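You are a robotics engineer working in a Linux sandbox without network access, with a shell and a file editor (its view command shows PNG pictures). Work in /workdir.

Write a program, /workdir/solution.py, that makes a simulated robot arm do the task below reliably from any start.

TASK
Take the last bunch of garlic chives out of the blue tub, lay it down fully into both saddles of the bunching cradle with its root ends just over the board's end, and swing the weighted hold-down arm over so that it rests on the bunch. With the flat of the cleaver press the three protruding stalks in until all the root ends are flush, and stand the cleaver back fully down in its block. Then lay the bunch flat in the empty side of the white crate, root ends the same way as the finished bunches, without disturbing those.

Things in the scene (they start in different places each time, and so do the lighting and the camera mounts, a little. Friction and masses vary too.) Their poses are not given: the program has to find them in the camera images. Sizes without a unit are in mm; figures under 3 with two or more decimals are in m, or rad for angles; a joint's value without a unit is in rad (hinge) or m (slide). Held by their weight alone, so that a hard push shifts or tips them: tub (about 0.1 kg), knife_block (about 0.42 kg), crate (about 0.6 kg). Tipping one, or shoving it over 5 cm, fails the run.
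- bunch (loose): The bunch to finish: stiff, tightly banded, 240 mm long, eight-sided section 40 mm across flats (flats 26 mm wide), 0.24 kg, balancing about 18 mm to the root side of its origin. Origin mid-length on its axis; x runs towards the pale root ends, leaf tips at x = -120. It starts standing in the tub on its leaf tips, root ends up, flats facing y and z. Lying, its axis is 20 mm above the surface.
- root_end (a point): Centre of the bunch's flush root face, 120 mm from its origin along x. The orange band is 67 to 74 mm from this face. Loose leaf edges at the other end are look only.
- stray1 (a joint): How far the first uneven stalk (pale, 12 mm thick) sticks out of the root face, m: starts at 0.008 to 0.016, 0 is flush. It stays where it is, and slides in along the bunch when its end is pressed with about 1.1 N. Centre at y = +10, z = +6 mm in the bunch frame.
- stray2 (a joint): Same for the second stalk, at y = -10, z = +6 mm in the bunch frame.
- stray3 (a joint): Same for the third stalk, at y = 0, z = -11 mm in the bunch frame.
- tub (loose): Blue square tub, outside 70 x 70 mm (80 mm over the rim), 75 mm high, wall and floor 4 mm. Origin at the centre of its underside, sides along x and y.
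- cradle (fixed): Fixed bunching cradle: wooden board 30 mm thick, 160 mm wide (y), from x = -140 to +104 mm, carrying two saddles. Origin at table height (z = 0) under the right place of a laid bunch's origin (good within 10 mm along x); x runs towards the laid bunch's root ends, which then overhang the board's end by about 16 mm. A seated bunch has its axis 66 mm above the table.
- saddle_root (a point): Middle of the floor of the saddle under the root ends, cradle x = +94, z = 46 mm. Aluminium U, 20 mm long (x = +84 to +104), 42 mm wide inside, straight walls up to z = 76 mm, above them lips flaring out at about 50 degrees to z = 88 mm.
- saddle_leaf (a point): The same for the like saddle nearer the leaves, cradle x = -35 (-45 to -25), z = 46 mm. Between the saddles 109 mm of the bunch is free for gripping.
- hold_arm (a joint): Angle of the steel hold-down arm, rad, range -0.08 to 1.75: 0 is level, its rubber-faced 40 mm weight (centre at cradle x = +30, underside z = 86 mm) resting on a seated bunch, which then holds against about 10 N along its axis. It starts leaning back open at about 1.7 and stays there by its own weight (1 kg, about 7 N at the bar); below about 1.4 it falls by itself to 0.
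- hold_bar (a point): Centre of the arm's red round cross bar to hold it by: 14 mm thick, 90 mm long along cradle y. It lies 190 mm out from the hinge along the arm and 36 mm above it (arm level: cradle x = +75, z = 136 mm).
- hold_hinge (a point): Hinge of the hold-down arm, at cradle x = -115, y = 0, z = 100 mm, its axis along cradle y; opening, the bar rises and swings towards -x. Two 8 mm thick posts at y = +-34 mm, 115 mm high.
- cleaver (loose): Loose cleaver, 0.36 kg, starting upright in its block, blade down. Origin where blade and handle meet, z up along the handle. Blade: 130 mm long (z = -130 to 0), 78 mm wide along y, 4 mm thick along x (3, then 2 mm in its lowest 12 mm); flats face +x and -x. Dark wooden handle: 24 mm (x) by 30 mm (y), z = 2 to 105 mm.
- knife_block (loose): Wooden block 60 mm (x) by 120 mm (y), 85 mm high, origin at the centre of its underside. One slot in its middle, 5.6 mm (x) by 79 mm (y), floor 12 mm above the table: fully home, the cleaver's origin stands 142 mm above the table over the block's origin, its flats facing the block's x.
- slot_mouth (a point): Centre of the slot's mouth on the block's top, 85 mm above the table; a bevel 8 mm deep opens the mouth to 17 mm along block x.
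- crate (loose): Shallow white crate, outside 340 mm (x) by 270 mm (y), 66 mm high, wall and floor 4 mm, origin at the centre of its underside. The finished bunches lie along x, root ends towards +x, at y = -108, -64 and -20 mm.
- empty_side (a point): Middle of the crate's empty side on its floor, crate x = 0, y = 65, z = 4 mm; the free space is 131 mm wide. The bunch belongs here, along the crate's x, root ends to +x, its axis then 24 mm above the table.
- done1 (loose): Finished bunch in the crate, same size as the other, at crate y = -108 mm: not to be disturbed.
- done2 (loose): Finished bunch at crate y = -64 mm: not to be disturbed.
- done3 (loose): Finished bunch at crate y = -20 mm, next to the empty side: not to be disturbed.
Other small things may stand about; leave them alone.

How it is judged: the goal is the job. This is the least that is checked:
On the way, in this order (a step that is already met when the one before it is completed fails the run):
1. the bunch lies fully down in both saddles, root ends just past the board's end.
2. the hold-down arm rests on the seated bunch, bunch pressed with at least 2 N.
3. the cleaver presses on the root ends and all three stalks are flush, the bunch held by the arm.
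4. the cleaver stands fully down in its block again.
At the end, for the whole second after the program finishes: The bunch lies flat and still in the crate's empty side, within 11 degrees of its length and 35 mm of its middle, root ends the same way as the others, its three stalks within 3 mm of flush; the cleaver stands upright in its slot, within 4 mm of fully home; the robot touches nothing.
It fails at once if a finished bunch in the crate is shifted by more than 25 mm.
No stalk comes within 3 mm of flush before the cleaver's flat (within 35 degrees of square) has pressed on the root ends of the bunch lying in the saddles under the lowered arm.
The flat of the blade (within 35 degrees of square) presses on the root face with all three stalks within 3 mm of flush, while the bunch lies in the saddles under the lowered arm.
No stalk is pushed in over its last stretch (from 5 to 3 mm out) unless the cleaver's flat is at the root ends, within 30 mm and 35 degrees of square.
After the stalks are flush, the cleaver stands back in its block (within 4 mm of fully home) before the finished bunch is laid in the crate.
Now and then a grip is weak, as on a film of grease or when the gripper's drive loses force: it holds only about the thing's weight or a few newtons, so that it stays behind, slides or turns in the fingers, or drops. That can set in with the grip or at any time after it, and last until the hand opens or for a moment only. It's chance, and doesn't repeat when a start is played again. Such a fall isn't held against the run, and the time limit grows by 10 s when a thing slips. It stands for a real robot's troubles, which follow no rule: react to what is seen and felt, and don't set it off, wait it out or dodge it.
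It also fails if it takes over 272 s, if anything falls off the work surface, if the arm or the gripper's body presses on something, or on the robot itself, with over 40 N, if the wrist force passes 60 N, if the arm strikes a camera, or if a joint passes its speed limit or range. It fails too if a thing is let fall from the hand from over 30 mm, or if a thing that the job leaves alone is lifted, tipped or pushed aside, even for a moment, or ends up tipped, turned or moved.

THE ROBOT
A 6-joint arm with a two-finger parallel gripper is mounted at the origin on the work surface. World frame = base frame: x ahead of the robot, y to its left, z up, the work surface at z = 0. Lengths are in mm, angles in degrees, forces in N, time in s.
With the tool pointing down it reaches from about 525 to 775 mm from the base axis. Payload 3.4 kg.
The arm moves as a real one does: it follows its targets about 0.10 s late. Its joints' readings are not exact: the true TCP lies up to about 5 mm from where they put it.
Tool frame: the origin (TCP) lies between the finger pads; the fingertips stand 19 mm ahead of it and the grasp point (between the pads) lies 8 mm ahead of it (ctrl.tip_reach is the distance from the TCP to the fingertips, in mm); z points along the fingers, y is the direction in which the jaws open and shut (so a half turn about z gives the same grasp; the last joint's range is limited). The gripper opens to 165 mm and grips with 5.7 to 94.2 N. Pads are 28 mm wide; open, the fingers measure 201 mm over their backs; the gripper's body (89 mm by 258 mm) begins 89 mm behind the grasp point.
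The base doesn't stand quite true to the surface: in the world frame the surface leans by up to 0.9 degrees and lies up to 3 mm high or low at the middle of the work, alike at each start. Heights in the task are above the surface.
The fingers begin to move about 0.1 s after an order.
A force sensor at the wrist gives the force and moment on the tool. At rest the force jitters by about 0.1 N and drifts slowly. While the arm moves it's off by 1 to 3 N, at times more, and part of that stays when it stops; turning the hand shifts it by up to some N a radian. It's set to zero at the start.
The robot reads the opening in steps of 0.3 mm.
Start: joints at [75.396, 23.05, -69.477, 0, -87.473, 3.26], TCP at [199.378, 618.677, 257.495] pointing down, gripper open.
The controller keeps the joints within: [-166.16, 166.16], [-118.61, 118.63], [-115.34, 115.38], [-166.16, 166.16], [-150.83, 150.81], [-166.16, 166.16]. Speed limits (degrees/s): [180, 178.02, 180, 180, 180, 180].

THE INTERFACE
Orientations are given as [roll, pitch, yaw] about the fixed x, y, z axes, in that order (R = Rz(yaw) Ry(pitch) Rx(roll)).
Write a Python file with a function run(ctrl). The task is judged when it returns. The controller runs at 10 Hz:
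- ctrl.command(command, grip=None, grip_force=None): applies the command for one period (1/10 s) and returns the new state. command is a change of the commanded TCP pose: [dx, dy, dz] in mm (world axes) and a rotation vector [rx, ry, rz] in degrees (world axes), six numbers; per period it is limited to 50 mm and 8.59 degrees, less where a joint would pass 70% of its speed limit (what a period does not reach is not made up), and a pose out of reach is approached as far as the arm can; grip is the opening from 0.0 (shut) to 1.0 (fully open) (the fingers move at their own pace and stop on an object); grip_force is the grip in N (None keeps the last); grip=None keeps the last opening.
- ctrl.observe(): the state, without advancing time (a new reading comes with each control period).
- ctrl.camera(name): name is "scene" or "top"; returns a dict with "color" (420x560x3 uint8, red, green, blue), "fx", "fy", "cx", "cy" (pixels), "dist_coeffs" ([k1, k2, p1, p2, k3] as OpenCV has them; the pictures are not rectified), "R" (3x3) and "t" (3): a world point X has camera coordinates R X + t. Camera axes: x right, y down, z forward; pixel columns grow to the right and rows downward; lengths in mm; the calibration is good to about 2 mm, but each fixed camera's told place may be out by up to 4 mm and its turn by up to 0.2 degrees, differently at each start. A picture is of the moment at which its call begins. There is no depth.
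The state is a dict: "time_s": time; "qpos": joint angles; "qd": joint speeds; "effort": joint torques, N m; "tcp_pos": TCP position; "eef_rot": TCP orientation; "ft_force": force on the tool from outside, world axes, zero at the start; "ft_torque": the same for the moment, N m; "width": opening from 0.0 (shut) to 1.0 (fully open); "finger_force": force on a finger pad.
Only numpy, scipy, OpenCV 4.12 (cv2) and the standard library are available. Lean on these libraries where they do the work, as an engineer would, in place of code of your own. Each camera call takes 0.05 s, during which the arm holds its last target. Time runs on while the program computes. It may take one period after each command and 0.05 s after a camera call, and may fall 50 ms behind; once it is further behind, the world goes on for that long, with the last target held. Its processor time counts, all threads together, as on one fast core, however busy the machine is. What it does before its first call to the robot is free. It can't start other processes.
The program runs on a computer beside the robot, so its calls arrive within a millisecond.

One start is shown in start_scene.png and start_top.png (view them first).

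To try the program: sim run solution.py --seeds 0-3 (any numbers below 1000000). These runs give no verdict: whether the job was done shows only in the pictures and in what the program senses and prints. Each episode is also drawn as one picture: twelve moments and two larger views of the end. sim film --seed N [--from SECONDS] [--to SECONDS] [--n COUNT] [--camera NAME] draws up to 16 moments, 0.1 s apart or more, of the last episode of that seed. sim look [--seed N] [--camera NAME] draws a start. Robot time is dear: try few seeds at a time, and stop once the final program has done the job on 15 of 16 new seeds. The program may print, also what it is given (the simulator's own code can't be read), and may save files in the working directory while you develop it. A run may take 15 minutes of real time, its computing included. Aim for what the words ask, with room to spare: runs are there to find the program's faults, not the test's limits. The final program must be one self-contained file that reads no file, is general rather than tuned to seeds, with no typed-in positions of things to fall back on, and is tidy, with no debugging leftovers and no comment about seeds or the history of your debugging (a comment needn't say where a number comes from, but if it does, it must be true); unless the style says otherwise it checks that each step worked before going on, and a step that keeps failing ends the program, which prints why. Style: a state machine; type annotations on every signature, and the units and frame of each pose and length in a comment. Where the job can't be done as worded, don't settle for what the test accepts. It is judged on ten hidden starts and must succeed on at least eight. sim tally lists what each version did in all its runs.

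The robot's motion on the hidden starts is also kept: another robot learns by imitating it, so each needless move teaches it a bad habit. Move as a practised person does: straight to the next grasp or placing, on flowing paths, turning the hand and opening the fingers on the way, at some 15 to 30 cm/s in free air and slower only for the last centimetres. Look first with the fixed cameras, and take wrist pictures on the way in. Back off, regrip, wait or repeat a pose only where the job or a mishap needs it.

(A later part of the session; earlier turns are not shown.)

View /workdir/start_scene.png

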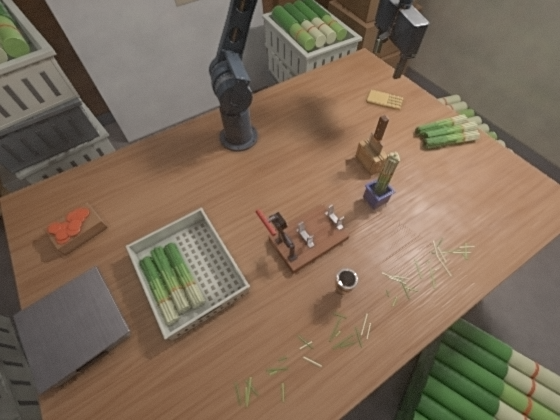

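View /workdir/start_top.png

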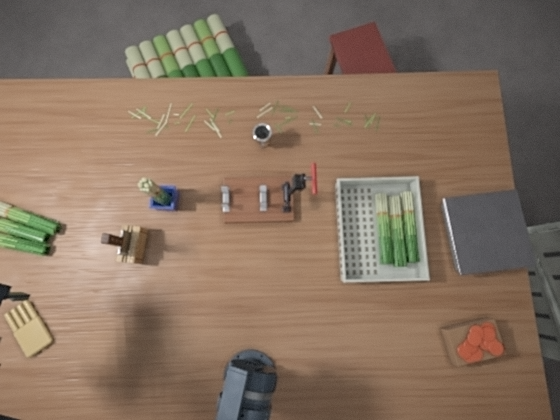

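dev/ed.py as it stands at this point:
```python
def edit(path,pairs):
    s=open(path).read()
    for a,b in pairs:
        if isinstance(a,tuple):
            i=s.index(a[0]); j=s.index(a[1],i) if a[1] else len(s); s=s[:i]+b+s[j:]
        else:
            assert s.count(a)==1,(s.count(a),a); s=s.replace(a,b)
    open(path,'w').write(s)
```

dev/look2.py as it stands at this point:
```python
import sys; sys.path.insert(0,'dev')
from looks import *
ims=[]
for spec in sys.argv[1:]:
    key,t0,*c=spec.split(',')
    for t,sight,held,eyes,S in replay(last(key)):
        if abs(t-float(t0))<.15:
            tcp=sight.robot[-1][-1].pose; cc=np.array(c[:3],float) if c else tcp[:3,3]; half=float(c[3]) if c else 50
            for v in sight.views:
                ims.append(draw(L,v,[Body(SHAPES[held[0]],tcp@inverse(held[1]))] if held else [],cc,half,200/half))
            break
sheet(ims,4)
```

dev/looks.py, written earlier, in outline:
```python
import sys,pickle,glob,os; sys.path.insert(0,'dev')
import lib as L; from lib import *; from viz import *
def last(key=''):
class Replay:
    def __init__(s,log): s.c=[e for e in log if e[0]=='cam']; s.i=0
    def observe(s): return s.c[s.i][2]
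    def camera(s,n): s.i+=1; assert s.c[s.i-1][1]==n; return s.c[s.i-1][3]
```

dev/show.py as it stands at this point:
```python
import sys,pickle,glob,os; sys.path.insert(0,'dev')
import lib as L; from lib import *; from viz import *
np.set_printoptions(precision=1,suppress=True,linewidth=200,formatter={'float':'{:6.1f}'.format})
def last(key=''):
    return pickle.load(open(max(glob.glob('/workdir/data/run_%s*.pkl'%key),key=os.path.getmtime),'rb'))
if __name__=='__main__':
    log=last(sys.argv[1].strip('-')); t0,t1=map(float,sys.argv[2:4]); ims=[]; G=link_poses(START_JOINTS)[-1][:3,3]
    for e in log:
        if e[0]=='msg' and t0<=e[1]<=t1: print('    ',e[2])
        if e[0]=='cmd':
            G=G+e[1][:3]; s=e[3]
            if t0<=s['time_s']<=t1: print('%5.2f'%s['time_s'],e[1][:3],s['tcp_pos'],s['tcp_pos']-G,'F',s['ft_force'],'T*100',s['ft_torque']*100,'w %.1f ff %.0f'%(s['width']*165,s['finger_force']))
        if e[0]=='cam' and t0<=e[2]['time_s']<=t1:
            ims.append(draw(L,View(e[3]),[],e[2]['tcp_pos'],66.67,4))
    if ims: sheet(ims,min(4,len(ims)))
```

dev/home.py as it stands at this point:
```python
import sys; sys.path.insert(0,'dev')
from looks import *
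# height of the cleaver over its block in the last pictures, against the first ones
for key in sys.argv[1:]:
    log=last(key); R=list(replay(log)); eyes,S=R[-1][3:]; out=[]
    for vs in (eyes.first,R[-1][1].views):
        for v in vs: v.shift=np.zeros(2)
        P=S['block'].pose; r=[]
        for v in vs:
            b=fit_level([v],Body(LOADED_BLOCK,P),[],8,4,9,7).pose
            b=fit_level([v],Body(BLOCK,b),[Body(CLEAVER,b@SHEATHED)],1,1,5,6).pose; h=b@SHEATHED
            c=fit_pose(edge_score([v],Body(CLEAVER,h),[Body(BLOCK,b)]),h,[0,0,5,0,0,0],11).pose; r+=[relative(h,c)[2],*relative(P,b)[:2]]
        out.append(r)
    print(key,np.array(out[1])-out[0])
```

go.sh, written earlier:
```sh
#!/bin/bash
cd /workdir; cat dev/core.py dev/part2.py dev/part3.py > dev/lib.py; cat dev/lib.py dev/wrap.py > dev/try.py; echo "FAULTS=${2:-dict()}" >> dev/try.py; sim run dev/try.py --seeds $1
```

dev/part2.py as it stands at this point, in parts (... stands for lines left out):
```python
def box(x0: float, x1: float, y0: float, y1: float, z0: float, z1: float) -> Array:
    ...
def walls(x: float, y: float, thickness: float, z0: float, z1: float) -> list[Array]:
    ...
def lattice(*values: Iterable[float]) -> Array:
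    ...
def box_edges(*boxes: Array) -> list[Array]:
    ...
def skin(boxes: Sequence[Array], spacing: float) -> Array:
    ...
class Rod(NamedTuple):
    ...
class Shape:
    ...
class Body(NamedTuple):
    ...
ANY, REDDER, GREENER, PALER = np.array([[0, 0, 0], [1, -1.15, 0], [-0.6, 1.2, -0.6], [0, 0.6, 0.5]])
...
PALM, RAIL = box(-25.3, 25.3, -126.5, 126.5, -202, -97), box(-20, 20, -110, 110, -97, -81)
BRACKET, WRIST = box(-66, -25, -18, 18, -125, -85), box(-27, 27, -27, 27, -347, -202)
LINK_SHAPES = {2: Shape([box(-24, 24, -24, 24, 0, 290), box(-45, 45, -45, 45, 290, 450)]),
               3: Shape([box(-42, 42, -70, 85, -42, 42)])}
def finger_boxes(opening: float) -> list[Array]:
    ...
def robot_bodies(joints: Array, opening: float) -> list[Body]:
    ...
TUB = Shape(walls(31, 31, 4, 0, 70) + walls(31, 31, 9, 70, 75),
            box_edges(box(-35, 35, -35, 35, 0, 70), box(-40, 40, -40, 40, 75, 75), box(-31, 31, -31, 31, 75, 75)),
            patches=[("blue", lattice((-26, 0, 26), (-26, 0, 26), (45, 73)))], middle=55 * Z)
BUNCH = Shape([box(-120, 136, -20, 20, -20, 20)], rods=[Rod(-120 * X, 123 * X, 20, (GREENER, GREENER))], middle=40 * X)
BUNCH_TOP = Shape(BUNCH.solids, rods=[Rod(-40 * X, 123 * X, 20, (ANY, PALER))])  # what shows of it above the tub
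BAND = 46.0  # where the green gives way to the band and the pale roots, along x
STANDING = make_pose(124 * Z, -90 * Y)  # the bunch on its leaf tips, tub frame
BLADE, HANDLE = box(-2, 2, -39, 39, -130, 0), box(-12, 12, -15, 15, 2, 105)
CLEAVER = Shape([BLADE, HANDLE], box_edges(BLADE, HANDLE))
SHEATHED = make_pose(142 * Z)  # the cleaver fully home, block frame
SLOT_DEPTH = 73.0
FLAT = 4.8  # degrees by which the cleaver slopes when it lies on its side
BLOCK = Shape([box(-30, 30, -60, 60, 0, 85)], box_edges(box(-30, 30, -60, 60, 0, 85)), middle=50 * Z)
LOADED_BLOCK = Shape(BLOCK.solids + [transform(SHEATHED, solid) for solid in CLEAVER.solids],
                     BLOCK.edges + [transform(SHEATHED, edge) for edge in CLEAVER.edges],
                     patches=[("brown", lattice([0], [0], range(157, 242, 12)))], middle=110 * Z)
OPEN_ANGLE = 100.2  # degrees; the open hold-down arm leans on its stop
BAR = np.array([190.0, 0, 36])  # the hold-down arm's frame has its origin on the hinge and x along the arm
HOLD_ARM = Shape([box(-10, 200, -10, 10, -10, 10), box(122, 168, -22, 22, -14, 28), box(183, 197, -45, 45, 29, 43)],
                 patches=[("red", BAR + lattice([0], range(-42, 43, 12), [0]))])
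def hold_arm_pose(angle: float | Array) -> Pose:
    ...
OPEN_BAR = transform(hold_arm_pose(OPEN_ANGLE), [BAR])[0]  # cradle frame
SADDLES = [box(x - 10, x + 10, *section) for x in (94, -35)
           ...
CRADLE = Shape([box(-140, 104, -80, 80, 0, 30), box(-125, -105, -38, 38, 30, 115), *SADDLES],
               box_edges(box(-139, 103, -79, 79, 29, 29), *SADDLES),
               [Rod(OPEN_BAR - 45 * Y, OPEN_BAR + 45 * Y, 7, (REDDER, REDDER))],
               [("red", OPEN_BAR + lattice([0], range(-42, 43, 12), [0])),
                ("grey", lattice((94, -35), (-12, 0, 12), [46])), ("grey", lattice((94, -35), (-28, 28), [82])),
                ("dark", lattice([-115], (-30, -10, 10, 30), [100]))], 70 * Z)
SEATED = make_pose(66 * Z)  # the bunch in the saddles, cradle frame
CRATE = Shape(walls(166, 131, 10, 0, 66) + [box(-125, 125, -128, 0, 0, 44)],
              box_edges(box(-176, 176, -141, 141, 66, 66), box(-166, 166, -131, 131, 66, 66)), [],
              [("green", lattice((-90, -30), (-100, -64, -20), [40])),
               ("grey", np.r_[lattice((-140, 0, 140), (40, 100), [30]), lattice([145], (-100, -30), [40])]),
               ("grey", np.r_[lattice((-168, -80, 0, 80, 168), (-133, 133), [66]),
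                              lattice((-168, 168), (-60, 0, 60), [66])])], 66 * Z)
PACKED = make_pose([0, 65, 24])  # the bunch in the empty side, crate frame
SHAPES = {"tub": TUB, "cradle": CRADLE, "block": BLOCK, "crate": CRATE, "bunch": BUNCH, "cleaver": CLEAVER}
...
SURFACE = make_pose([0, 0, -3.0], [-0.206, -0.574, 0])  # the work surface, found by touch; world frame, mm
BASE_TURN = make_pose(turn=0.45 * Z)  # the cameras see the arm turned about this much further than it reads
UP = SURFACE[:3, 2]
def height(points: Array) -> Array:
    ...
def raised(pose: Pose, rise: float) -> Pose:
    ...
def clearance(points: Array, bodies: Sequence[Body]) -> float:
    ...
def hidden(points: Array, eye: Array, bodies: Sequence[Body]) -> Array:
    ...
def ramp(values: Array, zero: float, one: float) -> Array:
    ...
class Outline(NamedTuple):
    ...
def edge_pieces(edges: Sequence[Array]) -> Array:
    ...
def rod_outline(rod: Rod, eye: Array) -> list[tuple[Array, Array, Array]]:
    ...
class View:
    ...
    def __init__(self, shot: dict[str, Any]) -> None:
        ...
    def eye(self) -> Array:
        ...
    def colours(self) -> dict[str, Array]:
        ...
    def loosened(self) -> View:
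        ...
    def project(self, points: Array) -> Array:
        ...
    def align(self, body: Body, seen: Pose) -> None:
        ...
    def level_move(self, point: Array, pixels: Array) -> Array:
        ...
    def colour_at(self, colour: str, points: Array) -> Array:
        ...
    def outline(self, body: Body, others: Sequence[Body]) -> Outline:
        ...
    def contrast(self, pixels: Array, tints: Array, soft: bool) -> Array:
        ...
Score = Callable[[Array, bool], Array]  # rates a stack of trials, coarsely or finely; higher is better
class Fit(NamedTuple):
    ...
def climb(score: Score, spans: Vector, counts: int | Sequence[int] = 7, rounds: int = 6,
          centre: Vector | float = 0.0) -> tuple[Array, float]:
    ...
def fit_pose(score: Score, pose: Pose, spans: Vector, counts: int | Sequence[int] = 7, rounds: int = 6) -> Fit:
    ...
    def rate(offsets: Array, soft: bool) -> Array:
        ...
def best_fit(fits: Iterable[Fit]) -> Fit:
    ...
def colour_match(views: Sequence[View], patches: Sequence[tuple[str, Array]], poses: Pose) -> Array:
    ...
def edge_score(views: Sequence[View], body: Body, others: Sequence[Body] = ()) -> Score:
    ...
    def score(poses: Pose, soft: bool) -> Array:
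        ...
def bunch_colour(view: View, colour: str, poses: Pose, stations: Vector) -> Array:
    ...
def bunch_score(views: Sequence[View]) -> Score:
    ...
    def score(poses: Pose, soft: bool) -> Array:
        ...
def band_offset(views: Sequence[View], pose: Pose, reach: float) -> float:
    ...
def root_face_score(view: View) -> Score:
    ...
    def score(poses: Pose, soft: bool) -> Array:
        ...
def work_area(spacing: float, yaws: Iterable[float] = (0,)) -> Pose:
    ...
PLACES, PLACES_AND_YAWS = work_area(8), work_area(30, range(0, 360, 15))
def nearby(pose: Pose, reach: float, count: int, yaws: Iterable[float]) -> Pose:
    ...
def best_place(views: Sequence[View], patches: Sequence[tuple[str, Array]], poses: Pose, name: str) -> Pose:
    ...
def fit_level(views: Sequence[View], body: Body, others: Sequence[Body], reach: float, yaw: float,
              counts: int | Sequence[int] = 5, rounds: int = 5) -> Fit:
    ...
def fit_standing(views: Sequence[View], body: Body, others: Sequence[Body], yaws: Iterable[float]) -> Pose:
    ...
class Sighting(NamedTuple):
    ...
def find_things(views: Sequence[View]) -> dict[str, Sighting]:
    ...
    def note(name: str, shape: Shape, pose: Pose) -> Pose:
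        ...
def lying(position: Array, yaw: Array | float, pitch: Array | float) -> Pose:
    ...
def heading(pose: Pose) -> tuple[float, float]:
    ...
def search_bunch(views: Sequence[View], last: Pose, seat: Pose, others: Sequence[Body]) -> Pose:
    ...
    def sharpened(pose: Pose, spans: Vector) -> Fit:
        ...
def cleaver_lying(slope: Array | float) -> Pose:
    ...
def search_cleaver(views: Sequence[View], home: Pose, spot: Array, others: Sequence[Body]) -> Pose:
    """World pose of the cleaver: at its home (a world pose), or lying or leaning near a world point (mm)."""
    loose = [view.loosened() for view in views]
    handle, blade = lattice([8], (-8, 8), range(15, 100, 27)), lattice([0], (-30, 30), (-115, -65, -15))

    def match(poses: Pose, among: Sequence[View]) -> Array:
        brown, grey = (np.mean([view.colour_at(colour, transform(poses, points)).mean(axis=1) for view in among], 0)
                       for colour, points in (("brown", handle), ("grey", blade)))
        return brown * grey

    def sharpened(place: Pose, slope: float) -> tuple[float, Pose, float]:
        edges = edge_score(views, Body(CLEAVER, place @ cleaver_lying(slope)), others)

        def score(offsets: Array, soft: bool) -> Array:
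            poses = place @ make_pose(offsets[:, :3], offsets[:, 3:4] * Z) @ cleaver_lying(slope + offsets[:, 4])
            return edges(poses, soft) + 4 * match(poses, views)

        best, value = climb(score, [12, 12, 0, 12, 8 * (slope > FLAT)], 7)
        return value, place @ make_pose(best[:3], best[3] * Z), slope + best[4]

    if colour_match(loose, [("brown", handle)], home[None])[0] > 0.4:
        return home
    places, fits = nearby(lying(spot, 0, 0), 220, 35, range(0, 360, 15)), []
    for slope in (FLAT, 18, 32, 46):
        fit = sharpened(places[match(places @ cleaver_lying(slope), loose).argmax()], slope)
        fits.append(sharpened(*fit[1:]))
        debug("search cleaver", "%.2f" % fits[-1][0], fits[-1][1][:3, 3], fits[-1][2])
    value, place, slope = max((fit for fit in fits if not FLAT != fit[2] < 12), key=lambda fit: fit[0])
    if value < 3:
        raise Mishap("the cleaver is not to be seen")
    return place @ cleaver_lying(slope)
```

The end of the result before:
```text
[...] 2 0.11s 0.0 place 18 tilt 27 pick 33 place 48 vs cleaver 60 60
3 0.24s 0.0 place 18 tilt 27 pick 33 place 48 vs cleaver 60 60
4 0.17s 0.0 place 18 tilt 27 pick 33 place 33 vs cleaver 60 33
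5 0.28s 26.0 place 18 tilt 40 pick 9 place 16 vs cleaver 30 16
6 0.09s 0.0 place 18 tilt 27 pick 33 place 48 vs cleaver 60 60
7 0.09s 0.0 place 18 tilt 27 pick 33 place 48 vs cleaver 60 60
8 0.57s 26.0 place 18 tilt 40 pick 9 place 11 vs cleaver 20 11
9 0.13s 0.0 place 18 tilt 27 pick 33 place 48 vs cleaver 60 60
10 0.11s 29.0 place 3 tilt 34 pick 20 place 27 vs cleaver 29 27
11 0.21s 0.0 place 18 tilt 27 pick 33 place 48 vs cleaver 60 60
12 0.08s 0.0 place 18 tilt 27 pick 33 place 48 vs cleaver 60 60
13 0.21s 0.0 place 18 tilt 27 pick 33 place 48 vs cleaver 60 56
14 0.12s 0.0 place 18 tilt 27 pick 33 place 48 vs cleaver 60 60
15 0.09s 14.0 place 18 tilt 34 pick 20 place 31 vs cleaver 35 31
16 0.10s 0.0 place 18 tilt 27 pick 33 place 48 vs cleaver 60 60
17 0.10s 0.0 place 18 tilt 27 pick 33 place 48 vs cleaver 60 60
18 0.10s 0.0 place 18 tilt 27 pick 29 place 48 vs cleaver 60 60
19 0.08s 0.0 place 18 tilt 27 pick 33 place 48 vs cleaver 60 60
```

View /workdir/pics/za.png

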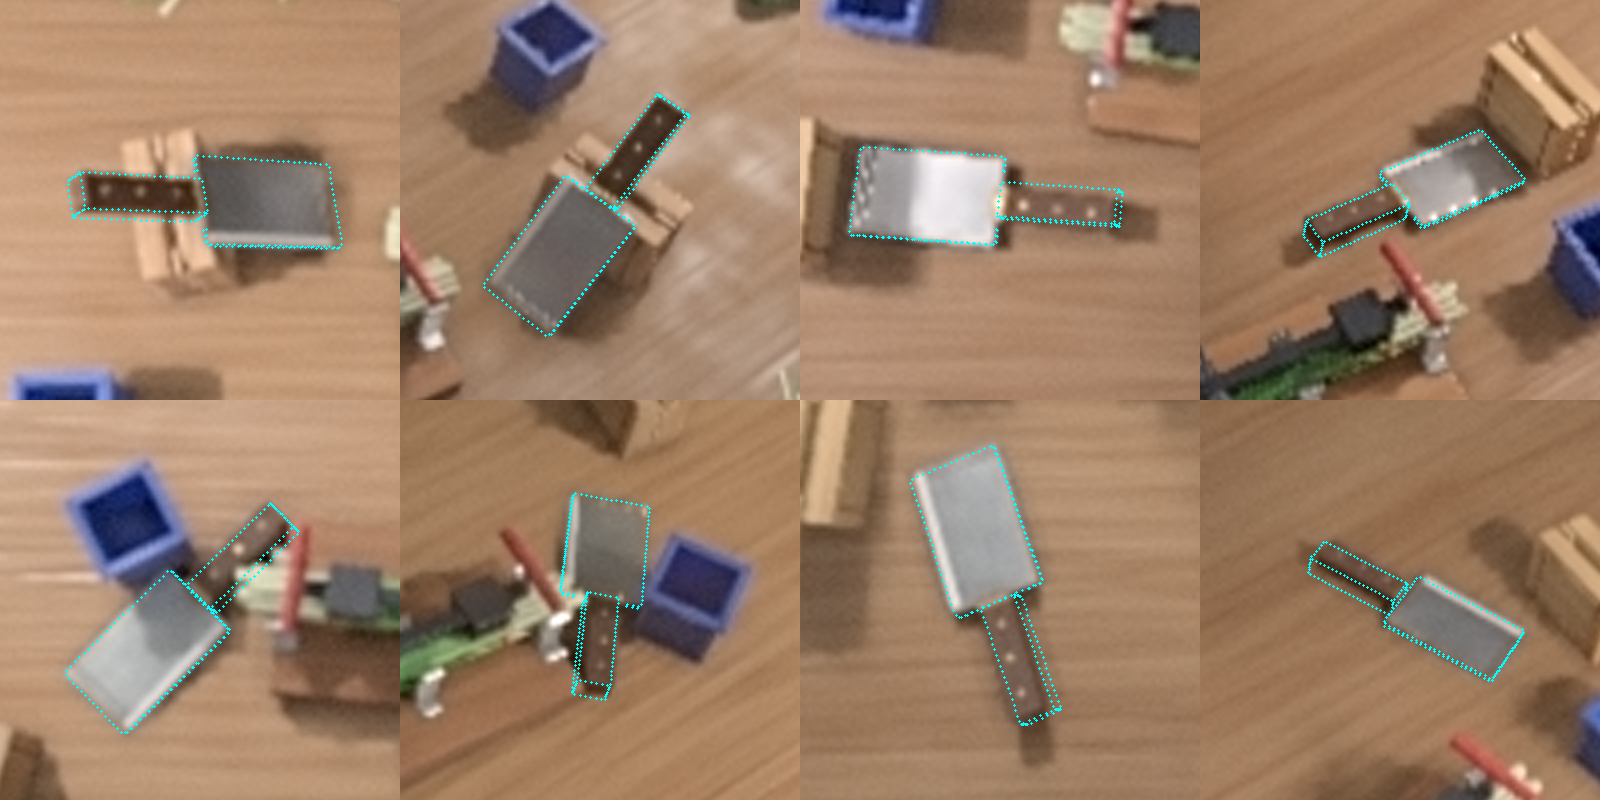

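```bash
cd /workdir; python3 - <<'E'
import sys; sys.path.insert(0,'dev')
from ed import edit
edit('dev/part2.py',[
('max((fit for fit in fits if not FLAT != fit[2] < 12), key=lambda fit: fit[0])','max([fits[0]] + [fit for fit in fits if fit[2] > 12], key=lambda fit: fit[0])'),
('if value < 3:','if value < 2.8:')])
E
dev/go.sh 0,2,3,5 "{'89370':[('SHEATHE_CLEAVER1',0,9,12,30,0)],'102396':[('PRESS_STALKS1',0,4,7,30,0)],'75381':[('PACK_BUNCH1',0,27,29,46,0)],'83227':[('SEAT_BUNCH1',0,5,6,40.3,0),('RAISE_ARM1',1,8,10,100,0)]}" 2>&1 | grep -v -e see_shove -e band
```

```text
seed 0: ran (66.6 s, 3.5 s of it while the program computed)
  peaks (forces smoothed over 0.04 s; joint_speed as a share of its limit): {'wrist_N': 24.86, 'joint_speed': 0.38}
  printed:
      0.0 == SURVEY
      0.0 == TAKE_BUNCH
      0.0 choice 0.0 76.0 False
      6.1 close 39.8 45.0 [-0.1  0.1  0.1]
      6.8 inhand bunch 0.96 +0.01 [-3.5 -1.2  6. ] False
      6.8 == SEAT_BUNCH
      9.5 inhand bunch 2.62 +0.01 [0.  3.8 1.2] False
     11.2 sunk [24.5 -0.2  5.6] [ 0.   0.  -0.2] [ 0.9 -0.9  1.5]
     11.9 slid 2.8 -0.4 0.8 [ 6.2 -0.1  5. ]
     12.1 == LOWER_ARM
     14.0 see_bunch 0.72 2.0
     15.1 close 89.8 14.0 [-5.  -2.1  3.8]
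     18.4 lowered True 2.0 [-6.2  4.6  9.8]
     18.6 == TAKE_CLEAVER
     18.6 choice 0 60.0 False
     22.5 close 23.6 79.2 [0.2 1.2 0.9]
     23.6 inhand cleaver 3.94 +-0.01 [-10.1   1.1  -1.2] False
     23.6 drawn 42.8
     23.6 == PRESS_STALKS
     25.1 inhand cleaver 2.12 +-0.09 [0.6 0.5 0.5] False
     27.3 pressed True -0.3 -8.1
     27.3 == SHEATHE_CLEAVER
     28.1 STAGED FAULT SHEATHE_CLEAVER1
    SHEATHE_CLEAVER: the thing slipped out of the fingers
     28.6 == RECOVER
     31.4 search cleaver 2.58 [647.7 284.3   2.5] 4.8
     31.4 search cleaver 6.34 [628.4 262.7   2.4] 42.1
     31.4 search cleaver 6.46 [628.8 260.6   2.4] 41.3
     31.4 search cleaver 6.49 [628.9 260.9   2.4] 41.2
     31.4 == TAKE_CLEAVER
     31.4 choice 18.0 66.0 False
     36.4 close 29.6 80.0 [-0.6  0.   0. ]
     36.9 inhand cleaver 2.18 +0.25 [11.9 21.1 11.2] True
    The cleaver did not come along; gripping it again.
     39.4 close 29.6 80.0 [-0.6 -0.2  0.1]
     39.9 inhand cleaver 2.09 +0.33 [11.4 17.2 10.5] True
    The cleaver did not come along; gripping it again.
     42.5 close 29.6 80.0 [-0.8 -0.5  0.2]
     43.0 inhand cleaver 2.20 +0.18 [11.1 14.8 10.8] False
     43.0 == SHEATHE_CLEAVER
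     44.6 inhand cleaver 2.06 +-0.05 [5.6 3.5 1.1] False
     45.8 entered 59.5 [-0.1 -0.6  2. ]
     47.6 home -2.8 [-0.3 -0.   6.5]
     47.8 == RAISE_ARM
     50.9 close 89.8 14.0 [0.4 0.  1.8]
     54.3 == TAKE_BUNCH
     54.3 choice 0.0 76.0 False
     57.4 close 39.8 44.9 [ 0.5 -0.1 -0.7]
     58.3 inhand bunch 2.53 +0.00 [ 1.5 -1.3 -2.1] False
     58.3 == PACK_BUNCH
     62.1 inhand bunch 1.25 +0.06 [-6.2 25.3 12. ] False
     63.9 packed [-0.  -0.2  0.1]
     65.1 see_bunch 0.41 -2.0
    log 89370
seed 2: ran (86.12 s, 5.42 s of it while the program computed)
  peaks (forces smoothed over 0.04 s; joint_speed as a share of its limit): {'wrist_N': 23.71, 'joint_speed': 0.33}
  printed:
      0.0 == SURVEY
      0.0 == TAKE_BUNCH
      0.0 choice 0.0 76.0 False
      6.7 close 39.8 44.9 [-0.3  0.3  0.4]
      7.4 inhand bunch 0.86 +0.01 [-3.7 -4.2  6. ] False
      7.4 == SEAT_BUNCH
      9.8 inhand bunch 2.89 +-0.00 [1.2 5.  1.2] False
     11.5 sunk [24.6 -0.3  5.8] [-0.   0.   0.1] [ 2.7 -0.3  1.4]
     12.2 slid 1.8 -0.4 0.5 [7.  1.2 4.5]
     12.4 == LOWER_ARM
     14.3 see_bunch 0.75 -1.0
     15.4 close 89.8 14.0 [-3.  -2.4  3.4]
     18.9 lowered True 1.5 [-7.4  1.1  1.8]
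     19.1 == TAKE_CLEAVER
     19.1 choice 0 60.0 False
     23.0 close 23.6 79.9 [-0.3  0.4  0.2]
     24.1 inhand cleaver 3.05 +0.16 [ 4.7 -7.2 -4.9] False
     24.1 drawn 45.0
     24.1 == PRESS_STALKS
     24.5 STAGED FAULT PRESS_STALKS1
    PRESS_STALKS: the thing slipped out of the fingers
     25.0 == RECOVER
     27.5 search cleaver 3.80 [457.2 173.2   1. ] 4.8
     27.5 search cleaver 4.18 [454.1 173.7   0.9] 1.1
     27.5 search cleaver 2.51 [469.9 133.4   1.2] 16.0
     27.5 search cleaver 1.88 [490.4 216.6   1.1] 54.0
     27.5 == TAKE_CLEAVER
     27.5 choice 81.0 66.0 True
     33.5 close 29.6 79.9 [-0.1  0.1  0. ]
     34.0 inhand cleaver 3.15 +0.01 [-6.5  1.2 -0.5] False
     34.0 == LAY_ASIDE
     37.9 == RECOVER
     40.8 search cleaver 4.22 [317.2 347.7  -1.1] 4.8
     40.8 search cleaver 4.26 [317.1 348.4  -1.1] 4.0
     40.8 search cleaver 2.79 [339.4 320.   -0.8] 20.3
     40.8 search cleaver 2.91 [327.9 319.8  -0.9] 22.7
     40.8 == TAKE_CLEAVER
     40.8 choice 69.0 66.0 False
     47.4 close 29.6 79.3 [-0.5 -0.2 -0.4]
     47.9 inhand cleaver 2.11 +0.00 [-5.  -6.1  1.2] False
     47.9 == SHEATHE_CLEAVER
     50.9 inhand cleaver 3.00 +-0.01 [-2.7 -3.  -0.7] False
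     52.2 entered 59.5 [0.3 1.1 0.4]
     53.4 home 4.1 [-3.1  0.1 12.3]
     53.6 == TAKE_CLEAVER
     53.6 choice 0 60.0 False
     57.3 close 23.6 79.4 [-0.6  0.2  0.8]
     58.4 inhand cleaver 2.85 +0.00 [-1.9 -1.9  1.1] False
     58.4 drawn 44.6
     58.4 == PRESS_STALKS
     60.2 inhand cleaver 2.24 +-0.01 [-5.9  0.   1.4] False
     62.2 pressed True 1.9 -8.8
     62.2 == SHEATHE_CLEAVER
     64.3 inhand cleaver 2.93 +0.00 [-6.5 -2.3  0.2] False
     65.5 entered 59.5 [-0.6 -1.  -0.7]
     66.7 home 4.2 [-2.7 -4.  15.7]
     66.9 == RAISE_ARM
     70.6 close 89.8 14.0 [ 1.1 -5.5  1.2]
     74.0 == TAKE_BUNCH
     74.0 choice 0.0 76.0 False
     77.1 close 39.8 45.0 [-0.  -0.2  0.2]
     77.9 inhand bunch 2.64 +0.01 [ 0.8 -9.2 -2.6] False
     77.9 == PACK_BUNCH
     81.7 inhand bunch 0.43 +0.09 [-47.9 -24.2  47.1] False
     83.4 packed [0.1 0.3 0.2]
     84.7 see_bunch 0.33 -6.0
    log 102396
seed 3: ran (86.09 s, 4.69 s of it while the program computed)
  peaks (forces smoothed over 0.04 s; joint_speed as a share of its limit): {'wrist_N': 25.96, 'joint_speed': 0.32}
  printed:
      0.0 == SURVEY
      0.0 == TAKE_BUNCH
      0.0 choice 0.0 76.0 False
      5.4 close 39.8 45.0 [ 0.7 -0.6  1.2]
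      6.1 inhand bunch 0.85 +0.04 [ 1.3  1.2 -6.5] False
      6.1 == SEAT_BUNCH
     10.1 inhand bunch 2.69 +-0.00 [-0.8  6.2  4.6] False
     11.7 sunk [24.3  0.   5.7] [ 0. -0.  0.] [ 0.  -0.2  0.8]
     13.1 slid -0.5 -0.6 -0.2 [-11.4   6.8  25.6]
     13.3 == LOWER_ARM
     15.2 see_bunch 0.74 -1.0
     16.3 close 89.8 14.0 [-5.6  4.   6. ]
     19.9 lowered True -2.0 [ 0.2 -4.9  0.6]
     20.1 == TAKE_CLEAVER
     20.1 choice 0 60.0 False
     23.7 close 23.6 79.7 [ 0.  -0.2  1.4]
    The cleaver did not come along; gripping it again.
     25.0 close 23.6 80.0 [-0.1  0.7  1.3]
     26.1 inhand cleaver 3.29 +-0.01 [ 2.9 -5.1 -3. ] False
     26.1 drawn 13.4
     26.1 == PRESS_STALKS
     27.4 inhand cleaver 2.01 +-0.01 [ 0.9 -2.3 -1.2] False
     29.6 pressed True -0.7 -7.6
     29.6 == SHEATHE_CLEAVER
     31.2 inhand cleaver 3.17 +-0.00 [0. 0. 0.] False
     32.4 entered 59.5 [-0.7  0.   0. ]
     33.9 home 0.6 [-1.6 -0.2  8.1]
     34.1 == RAISE_ARM
     37.5 close 89.8 14.0 [-8.8 -1.1 10.6]
     40.9 == TAKE_BUNCH
     40.9 choice 0.0 76.0 False
     44.0 close 39.8 44.9 [-0.4  0.   0.1]
     44.9 inhand bunch 2.70 +0.00 [1.2 8.1 6.3] False
     44.9 == PACK_BUNCH
     47.7 STAGED FAULT PACK_BUNCH1
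    PACK_BUNCH: the thing slipped out of the fingers
     48.1 == RECOVER
     51.0 search 0.75 [ 490.7 -391.3   97.8] [16.7 61.3]
     51.0 search [ 470.5 -396.9  110.4] 107.3 8.5 47.6 1.18 1.11 [ 473.8 -411.2   24.2]
     51.0 == TAKE_BUNCH
     51.0 choice 0.0 76.0 False
     54.9 close 0.5 0.0 [-0.1  0.3  0.4]
    TAKE_BUNCH: the fingers closed on 1 mm instead of 40 mm
     54.9 == RECOVER
     57.7 search upright 50.433002 [ 6.7 -2.8 -5.5] [ 1.  15.6 -3. ]
     57.7 == TAKE_BUNCH
     57.7 choice 0.0 76.0 False
     61.2 close 0.5 0.0 [-0.3 -0.2  0.9]
    TAKE_BUNCH: the fingers closed on 1 mm instead of 40 mm
     61.2 == RECOVER
     64.1 search 0.75 [ 487.  -389.   103.5] [19.6 61.7]
     64.1 search [ 469.3 -396.1  114.2] 111.1 11.9 53.7 0.96 0.92 [ 473.4 -409.6   24.2]
     64.1 == TAKE_BUNCH
     64.1 choice 0.0 76.0 False
     68.0 close 0.5 0.0 [ 0.   0.1 -0.2]
    TAKE_BUNCH: the fingers closed on 1 mm instead of 40 mm
     68.0 == RECOVER
     70.8 search upright 13.947315 [-11.3   4.4   7.3] [-2.1 -2.5  1.9]
     70.8 search 0.75 [ 469.2 -385.3  100.3] [13.9 61. ]
     70.8 search [ 450.8 -393.6  111.6] 108.7 19.3 58.9 1.26 0.49 [ 457.6 -411.2   24.1]
     70.8 == TAKE_BUNCH
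     70.8 choice 0.0 76.0 False
     74.6 close 0.5 0.0 [-0.1 -0.   0.2]
    TAKE_BUNCH: the fingers closed on 1 mm instead of 40 mm
     74.6 == RECOVER
     77.5 search upright 1.9918041 [-11.2  -0.3   6.3] [11.2 -4.8 -5.3]
     77.5 search 0.75 [ 469.7 -385.   101.3] [13.9 61. ]
     77.5 search [ 450.2 -392.8  113.5] 110.5 17.8 57.8 1.20 0.57 [ 455.9 -407.3   24. ]
     77.5 == TAKE_BUNCH
     77.5 choice 0.0 76.0 False
     81.4 close 0.5 0.0 [-0.2  0.   0.2]
    TAKE_BUNCH: the fingers closed on 1 mm instead of 40 mm
     81.4 == RECOVER
     84.2 search upright 0.093918666 [-10.1  -1.9   6.3] [11.8 -8.5 -5.3]
     84.2 search 0.75 [ 490.5 -388.2  104.1] [16.7 61.3]
     84.2 search [ 473.9 -395.6  115.2] 112.0 8.4 47.6 1.17 1.16 [ 477.2 -410.8   24.3]
     84.2 == TAKE_BUNCH
    Stopped: TAKE_BUNCH was tried 7 times; the last trouble was that the fingers closed on 1 mm instead of 40 mm
    log 75381
seed 5: ran (11.26 s, 1.76 s of it while the program computed)
  peaks (forces smoothed over 0.04 s; joint_speed as a share of its limit): {'wrist_N': 16.02, 'joint_speed': 0.25}
  printed:
      0.0 == SURVEY
      0.0 == TAKE_BUNCH
      0.0 choice 26.0 76.0 False
      5.6 close 39.8 45.0 [ 0.5  0.1 -0.8]
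      6.3 inhand bunch 0.75 +0.09 [-0.6 -4.9 -7.2] False
      6.3 == SEAT_BUNCH
      6.8 STAGED FAULT SEAT_BUNCH1
      9.2 inhand bunch 2.27 +0.29 [-38.1 -11.8  -5.5] True
    SEAT_BUNCH: the bunch has slipped too far in the fingers
      9.2 == RECOVER
      9.7 == LAY_ASIDE
    Stopped: the bunch is held badly, and there is nowhere to lay it down
    log 83227
seed 0 drawn, picture: /workdir/pics/film_62_0.png
seed 2 drawn, picture: /workdir/pics/film_62_2.png
seed 3 drawn, picture: /workdir/pics/film_62_3.png
seed 5 drawn, picture: /workdir/pics/film_62_5.png
4 run
```

```bash
cd /workdir; python3 dev/look2.py 75381,51.0,480,-420,30,66 75381,84.2,480,-420,30,66; cat > dev/t6.py <<'E'
import sys,pickle,time; sys.path.insert(0,'dev')
from looks import *
class Fake:
    def __init__(s,d): s.d=d
    def observe(s): return dict(qpos=START_JOINTS,width=40/165,ft_force=np.zeros(3),ft_torque=np.zeros(3),finger_force=0,time_s=0)
    def camera(s,n): return s.d[n][0]
j=Job(Fake(pickle.load(open('data/start_05.pkl','rb')))); j.survey(); log=last('83227')
g=[e for e in log if e[0]=='obj'][-1][2]['held'][1]; j.robot.goal=link_poses([e for e in log if e[0]=='cmd'][-1][3]['qpos'])[-1]
P=j.robot.goal@inverse(g); jaws=j.robot.goal[:3,1]; al=P[:3,0]; piv=transform(j.robot.goal,[8*Z])[0]
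P2=make_pose(piv-38.1*al-11.8*np.cross(jaws,al),-5.5*jaws)@shifted(P,-piv); j.grip=inverse(P2)@j.robot.goal
print(transform(g,[8*Z]),transform(j.grip,[8*Z]),j.grip[:3,2])
pose=SURFACE@make_pose([500,100,20]); print(height(transform(pose@j.grip,finger_points(56))).min(),height(transform(pose@j.grip,HAND_POINTS)).min())
E
python3 dev/t6.py
```

View /workdir/pics/za.png

```text
[[18.  -0.   1.4]] [[ 54.8  -0.1 -14. ]] [-0.7 -0.  -0.7]
-11.128545802995538 23.995756560736456
```

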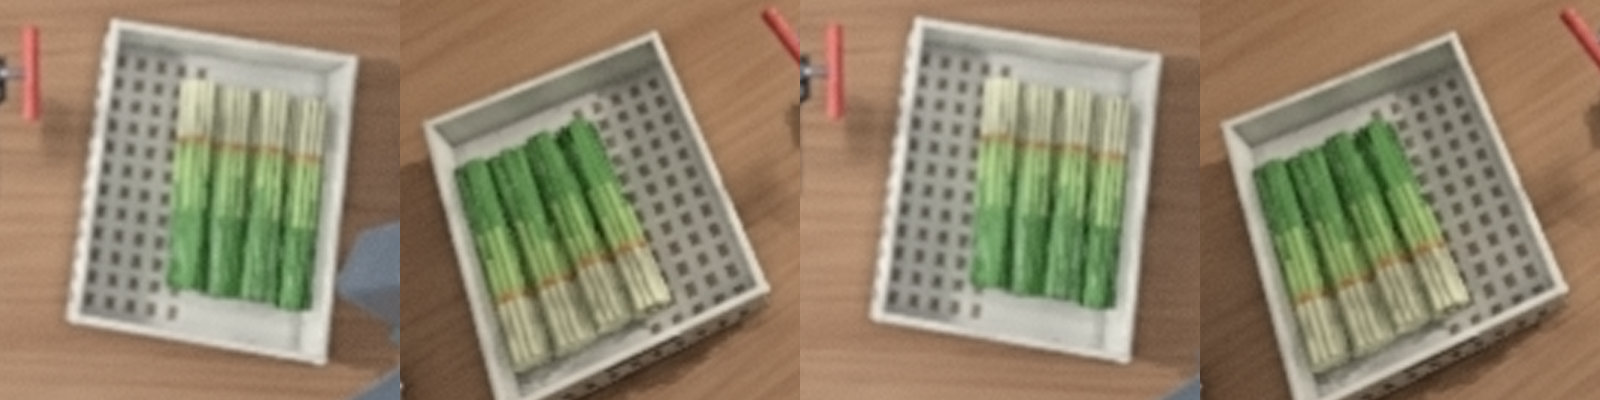

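```bash
cd /workdir; python3 dev/show.py 102396 56.9 58.5 | cut -c1-170 | grep -v corr; python3 dev/show.py 102396 64.2 67.1 | cut -c1-170| grep -v corr;  python3 dev/show.py 102396 52.9 53.8 | cut -c1-170;python3 dev/show.py 102396 22.8 23.0 | cut -c1-170; python3 dev/home.py 102396 78686 89370
```

```text
56.94 [   0.0   -0.0   -2.1] [ 443.8  351.8  196.2] [  -0.3    0.1    1.9] F [  -0.9    2.6   -0.1] T*100 [  -3.0    1.6    2.4] w 60.1 ff 0
57.04 [   0.0    0.0    0.0] [ 443.9  351.9  194.5] [  -0.1    0.2    0.3] F [  -1.2    2.9   -0.2] T*100 [  -3.3    2.2    2.7] w 60.1 ff 0
57.14 [   0.0    0.0    0.0] [ 443.9  351.9  194.3] [  -0.1    0.2    0.0] F [  -1.3    2.8    0.0] T*100 [  -3.9    1.7    2.3] w 43.7 ff 0
57.24 [   0.0    0.0    0.0] [ 444.2  351.8  194.4] [   0.2    0.1    0.1] F [   3.9    3.4   -1.1] T*100 [   6.1  -91.1    4.1] w 23.6 ff 79
57.34 [   0.0    0.1   -0.0] [ 444.2  351.9  194.3] [   0.2    0.1    0.0] F [  -1.5    2.8    0.7] T*100 [   1.2   17.2    2.5] w 23.6 ff 79
     close 23.6 79.4 [-0.6  0.2  0.8]
57.44 [  -0.0    0.0    3.1] [ 444.2  351.8  194.3] [   0.3    0.0   -3.0] F [  -1.7    2.7    0.4] T*100 [   1.2   18.2    2.0] w 23.6 ff 79
57.54 [  -0.1    0.0    6.1] [ 444.3  351.8  194.3] [   0.3    0.0   -9.1] F [  -1.0    3.4   -0.3] T*100 [  21.3   -2.0    2.4] w 23.6 ff 79
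57.64 [  -0.1    0.0    7.0] [ 442.9  350.6  196.9] [  -1.0   -1.3  -13.5] F [  -1.3    3.2   -4.1] T*100 [  17.6  -19.5    2.6] w 23.6 ff 79
57.74 [  -0.1    0.0    7.0] [ 442.8  350.5  203.4] [  -1.0   -1.4  -14.0] F [  -1.5    2.2   -4.2] T*100 [  -0.7   -3.2    2.6] w 23.6 ff 79
57.84 [  -0.1    0.0    7.0] [ 443.2  350.9  212.6] [  -0.5   -1.0  -11.8] F [  -1.2    2.8   -3.3] T*100 [  -1.0    4.6    2.4] w 23.6 ff 79
57.94 [  -0.1    0.0    7.0] [ 443.5  351.1  221.8] [  -0.1   -0.8   -9.5] F [  -2.0    2.2   -3.7] T*100 [ -10.2   40.7    1.7] w 23.6 ff 79
58.04 [  -0.1    0.0    7.0] [ 443.7  351.3  230.3] [   0.1   -0.7   -8.0] F [  -2.2    1.9   -4.0] T*100 [ -17.0   39.3    2.0] w 23.6 ff 79
58.14 [  -0.1    0.0    7.0] [ 443.8  351.4  238.1] [   0.3   -0.6   -7.2] F [  -2.2    2.6   -3.9] T*100 [ -11.8   42.1    1.8] w 23.6 ff 79
58.24 [  -0.1    0.0    7.0] [ 443.9  351.4  245.5] [   0.4   -0.6   -6.8] F [  -2.3    2.1   -4.2] T*100 [  -4.5   45.6    1.9] w 23.6 ff 79
58.34 [  -0.1    0.0    7.0] [ 443.9  351.5  252.7] [   0.5   -0.5   -6.6] F [  -2.4    2.6   -3.4] T*100 [   0.4   45.6    2.1] w 23.6 ff 79
58.44 [  -0.1    0.0    7.0] [ 443.9  351.4  259.7] [   0.6   -0.6   -6.5] F [  -2.0    2.3   -3.4] T*100 [   0.1   46.1    2.5] w 23.6 ff 79
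     fix top [442.5 351.7 379.7] [-0.2 -2.2] 3.5 44
     fix scene [442.5 351.8 383.2] [ 1.3 -0.2] 3.4 87
     inhand cleaver 2.85 +0.00 [-1.9 -1.9  1.1] False
     drawn 44.6
     == PRESS_STALKS
64.24 [  -2.9    4.3   -7.2] [ 446.6  346.3  304.8] [   2.6   -4.0    9.6] F [  -2.0    3.6   -3.7] T*100 [   6.4    8.4    2.0] w 23.6 ff 79
64.34 [  -0.8    1.2   -6.0] [ 443.6  350.4  297.6] [   0.4   -1.2    8.4] F [  -1.6    3.7   -4.0] T*100 [   5.0    7.1    3.2] w 23.6 ff 79
     fix top [442.  350.4 417.6] [-0.3 -2.4] 3.6 44
     fix scene [441.3 351.2 414.3] [ 1.2 -0.2] 3.4 86
     inhand cleaver 2.93 +0.00 [-6.5 -2.3  0.2] False
64.54 [   0.1   -0.0   -5.7] [ 443.0  351.1  290.4] [  -0.2   -0.4    6.9] F [  -1.4    1.8   -2.8] T*100 [ -14.0   -0.8    2.9] w 23.9 ff 30
64.64 [   0.1   -0.0   -5.9] [ 443.5  351.6  286.2] [   0.3    0.0    8.6] F [  -0.8    3.2   -3.0] T*100 [  -1.2    0.2    2.3] w 23.9 ff 30
64.74 [   0.0   -0.0   -4.4] [ 443.3  351.4  280.0] [   0.0   -0.1    6.8] F [  -1.1    3.3   -3.3] T*100 [  -3.0    1.9    2.1] w 23.9 ff 30
64.84 [   0.0   -0.0   -3.0] [ 443.2  351.3  274.3] [  -0.1   -0.2    4.1] F [  -1.1    3.1   -3.6] T*100 [  -2.9    2.4    2.0] w 23.9 ff 30
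64.94 [   0.0   -0.0   -3.0] [ 443.3  351.3  270.4] [  -0.1   -0.2    3.2] F [  -1.5    2.9   -3.5] T*100 [  -2.6    2.6    2.8] w 23.9 ff 30
65.04 [   0.0   -0.0   -3.0] [ 443.4  351.5  267.3] [  -0.0    0.0    3.1] F [  -1.4    2.7   -3.3] T*100 [  -2.2    0.6    2.1] w 23.9 ff 30
65.14 [   0.0   -0.0   -3.0] [ 443.4  351.5  264.2] [   0.0    0.1    3.0] F [  -1.6    2.7   -3.8] T*100 [  -2.4    1.6    2.2] w 23.9 ff 30
65.24 [   0.0   -0.0   -3.0] [ 443.4  351.5  261.1] [  -0.0    0.1    2.9] F [  -1.5    2.9   -3.5] T*100 [  -2.7    2.2    2.5] w 23.9 ff 30
65.34 [   0.0   -0.0   -3.0] [ 443.3  351.4  258.1] [  -0.1   -0.0    2.9] F [  -2.1    2.2   -3.6] T*100 [ -22.1    7.6    4.5] w 23.9 ff 30
65.44 [   0.0   -0.0   -3.0] [ 443.4  351.4  255.0] [  -0.2    0.0    2.8] F [  -1.5    1.8   -3.5] T*100 [ -25.5    2.8    3.7] w 23.9 ff 30
65.54 [   0.0   -0.0   -2.5] [ 443.3  351.4  252.2] [  -0.3   -0.1    2.5] F [  -1.8    2.3   -4.0] T*100 [ -27.0    5.7    2.7] w 23.9 ff 30
     entered 59.5 [-0.6 -1.  -0.7]
65.64 [   0.1   -0.0   -5.5] [ 443.4  351.4  249.1] [  -0.2    0.0    4.9] F [  -1.5    1.2   -2.8] T*100 [ -60.8    7.0    1.5] w 23.9 ff 30
65.74 [   0.1   -0.0   -9.6] [ 443.7  351.7  243.7] [   0.0    0.4    9.1] F [   0.0    1.9   -1.5] T*100 [ -53.4   -1.7    2.8] w 23.9 ff 30
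65.84 [   0.1   -0.0  -10.3] [ 443.8  351.9  234.3] [  -0.0    0.5   10.0] F [  -0.8    2.0   -3.2] T*100 [ -32.0    2.2    2.0] w 23.9 ff 30
65.94 [   0.1   -0.0   -9.3] [ 443.6  351.7  223.7] [  -0.2    0.5    8.6] F [  -0.4    3.0   -3.9] T*100 [  -1.6    1.7    2.5] w 23.9 ff 30
66.04 [   0.1   -0.0   -6.7] [ 443.6  351.7  214.5] [  -0.4    0.4    6.1] F [  -0.4    2.4   -4.7] T*100 [  -4.2  -26.3    3.1] w 23.9 ff 30
66.14 [   0.0   -0.0   -4.2] [ 443.6  351.7  208.0] [  -0.4    0.5    3.8] F [  -0.1    2.9   -3.5] T*100 [  -9.2  -38.8    2.5] w 23.9 ff 30
66.24 [   0.0   -0.0   -3.0] [ 443.6  351.7  204.0] [  -0.4    0.5    2.7] F [  -0.4    2.4   -3.7] T*100 [ -17.8  -32.5    2.2] w 23.9 ff 30
66.34 [   0.0   -0.0   -3.0] [ 443.7  351.8  201.1] [  -0.4    0.5    2.9] F [  -0.4    1.9   -3.0] T*100 [ -34.8  -30.2    1.4] w 23.9 ff 30
66.44 [   0.0   -0.0   -3.0] [ 443.7  351.8  198.2] [  -0.4    0.5    3.0] F [  -0.5    1.2   -3.3] T*100 [ -38.6  -24.2    2.0] w 23.9 ff 30
66.54 [   0.0   -0.0   -2.0] [ 443.7  351.8  195.3] [  -0.5    0.5    2.1] F [  -0.4    2.2   -3.5] T*100 [ -32.1  -26.4    2.4] w 23.9 ff 30
66.64 [   0.0   -0.0   -1.0] [ 443.8  351.8  194.4] [  -0.3    0.6    2.2] F [  -1.7    0.1   10.9] T*100 [ -92.3   13.3    0.3] w 23.9 ff 30
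66.74 [   0.0    0.0    0.0] [ 443.9  351.9  194.4] [  -0.2    0.7    2.2] F [  -2.8   -1.1   12.2] T*100 [-131.4   47.5   -1.0] w 23.9 ff 30
     home 4.2 [-2.7 -4.  15.7]
66.84 [   0.0    0.0    0.0] [ 443.9  351.9  194.4] [  -0.2    0.7    2.1] F [  -3.3   -1.4   12.3] T*100 [-139.4   52.5   -0.7] w 23.9 ff 30
66.94 [   0.0    0.0    0.0] [ 444.3  352.4  193.3] [   0.2    1.1    1.1] F [  -1.1    2.9    0.3] T*100 [  -4.2   -1.7    3.0] w 40.1 ff 0
     == RAISE_ARM
67.04 [  -0.0    0.0    3.3] [ 444.0  352.1  192.8] [  -0.0    0.9   -2.7] F [  -1.2    3.0    0.3] T*100 [  -2.9    0.3    3.9] w 57.1 ff 0
52.94 [   0.0   -0.0   -3.0] [ 442.6  344.0  247.3] [  -0.7    0.6    2.5] F [   1.5   -0.1   -3.5] T*100 [ -81.8  -41.1  -11.8] w 29.9 ff 30
53.04 [   0.0   -0.0   -3.0] [ 442.6  344.1  244.4] [  -0.7    0.7    2.7] F [   1.4   -0.4   -4.0] T*100 [ -85.5  -32.4   -9.8] w 29.9 ff 30
53.14 [   0.0   -0.0   -3.0] [ 442.7  344.2  241.6] [  -0.7    0.8    2.9] F [   0.9    0.5   -3.3] T*100 [ -85.8  -27.8   -8.4] w 29.9 ff 30
53.24 [   0.0   -0.0   -2.0] [ 442.6  344.2  238.8] [  -0.7    0.8    2.0] F [   1.3   -0.0   -3.5] T*100 [ -86.2  -34.0   -9.9] w 29.9 ff 30
53.34 [   0.0   -0.0   -1.0] [ 442.9  344.9  237.9] [  -0.5    1.5    2.1] F [  -1.0   -0.2    3.5] T*100 [ -46.7   12.9    4.9] w 29.9 ff 30
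53.44 [   0.0    0.0    0.0] [ 443.1  344.9  237.8] [  -0.3    1.6    2.1] F [  -2.2   -0.2    8.6] T*100 [   8.9   62.8   20.9] w 29.9 ff 30
     home 4.1 [-3.1  0.1 12.3]
53.54 [   0.0    0.0    0.0] [ 443.1  345.0  237.8] [  -0.3    1.6    2.1] F [  -2.3   -0.1    8.6] T*100 [   9.6   67.3   22.4] w 29.9 ff 30
53.64 [   0.0    0.0    0.0] [ 442.8  344.7  236.6] [  -0.6    1.3    0.8] F [  -0.1    0.7    0.1] T*100 [ -49.4    3.8    0.6] w 46.1 ff 0
     == TAKE_CLEAVER
     choice 0 60.0 False
53.74 [  -0.0    0.0    3.2] [ 442.6  344.6  236.0] [  -0.8    1.2   -3.0] F [   0.3    0.2    0.4] T*100 [ -49.8    2.9   -0.2] w 63.1 ff 0
22.83 [   0.0    0.0    0.0] [ 443.5  350.2  190.2] [  -0.5    0.7    0.0] F [  -2.3   -1.0    0.2] T*100 [   0.5   -1.4   -3.3] w 43.7 ff 0
22.93 [   0.0    0.0    0.0] [ 443.5  350.3  190.2] [  -0.5    0.8    0.0] F [  -3.0   -0.5    0.2] T*100 [  21.3    9.4   -3.9] w 23.6 ff 80
102396 [4.  0.8 0.4 3.1 1.1 0.4]
78686 [ 2.  -3.1 -0.6  0.1 -1.4  0.6]
89370 [ 0.   4.2  0.5  2.1  0.1 -0.5]
```

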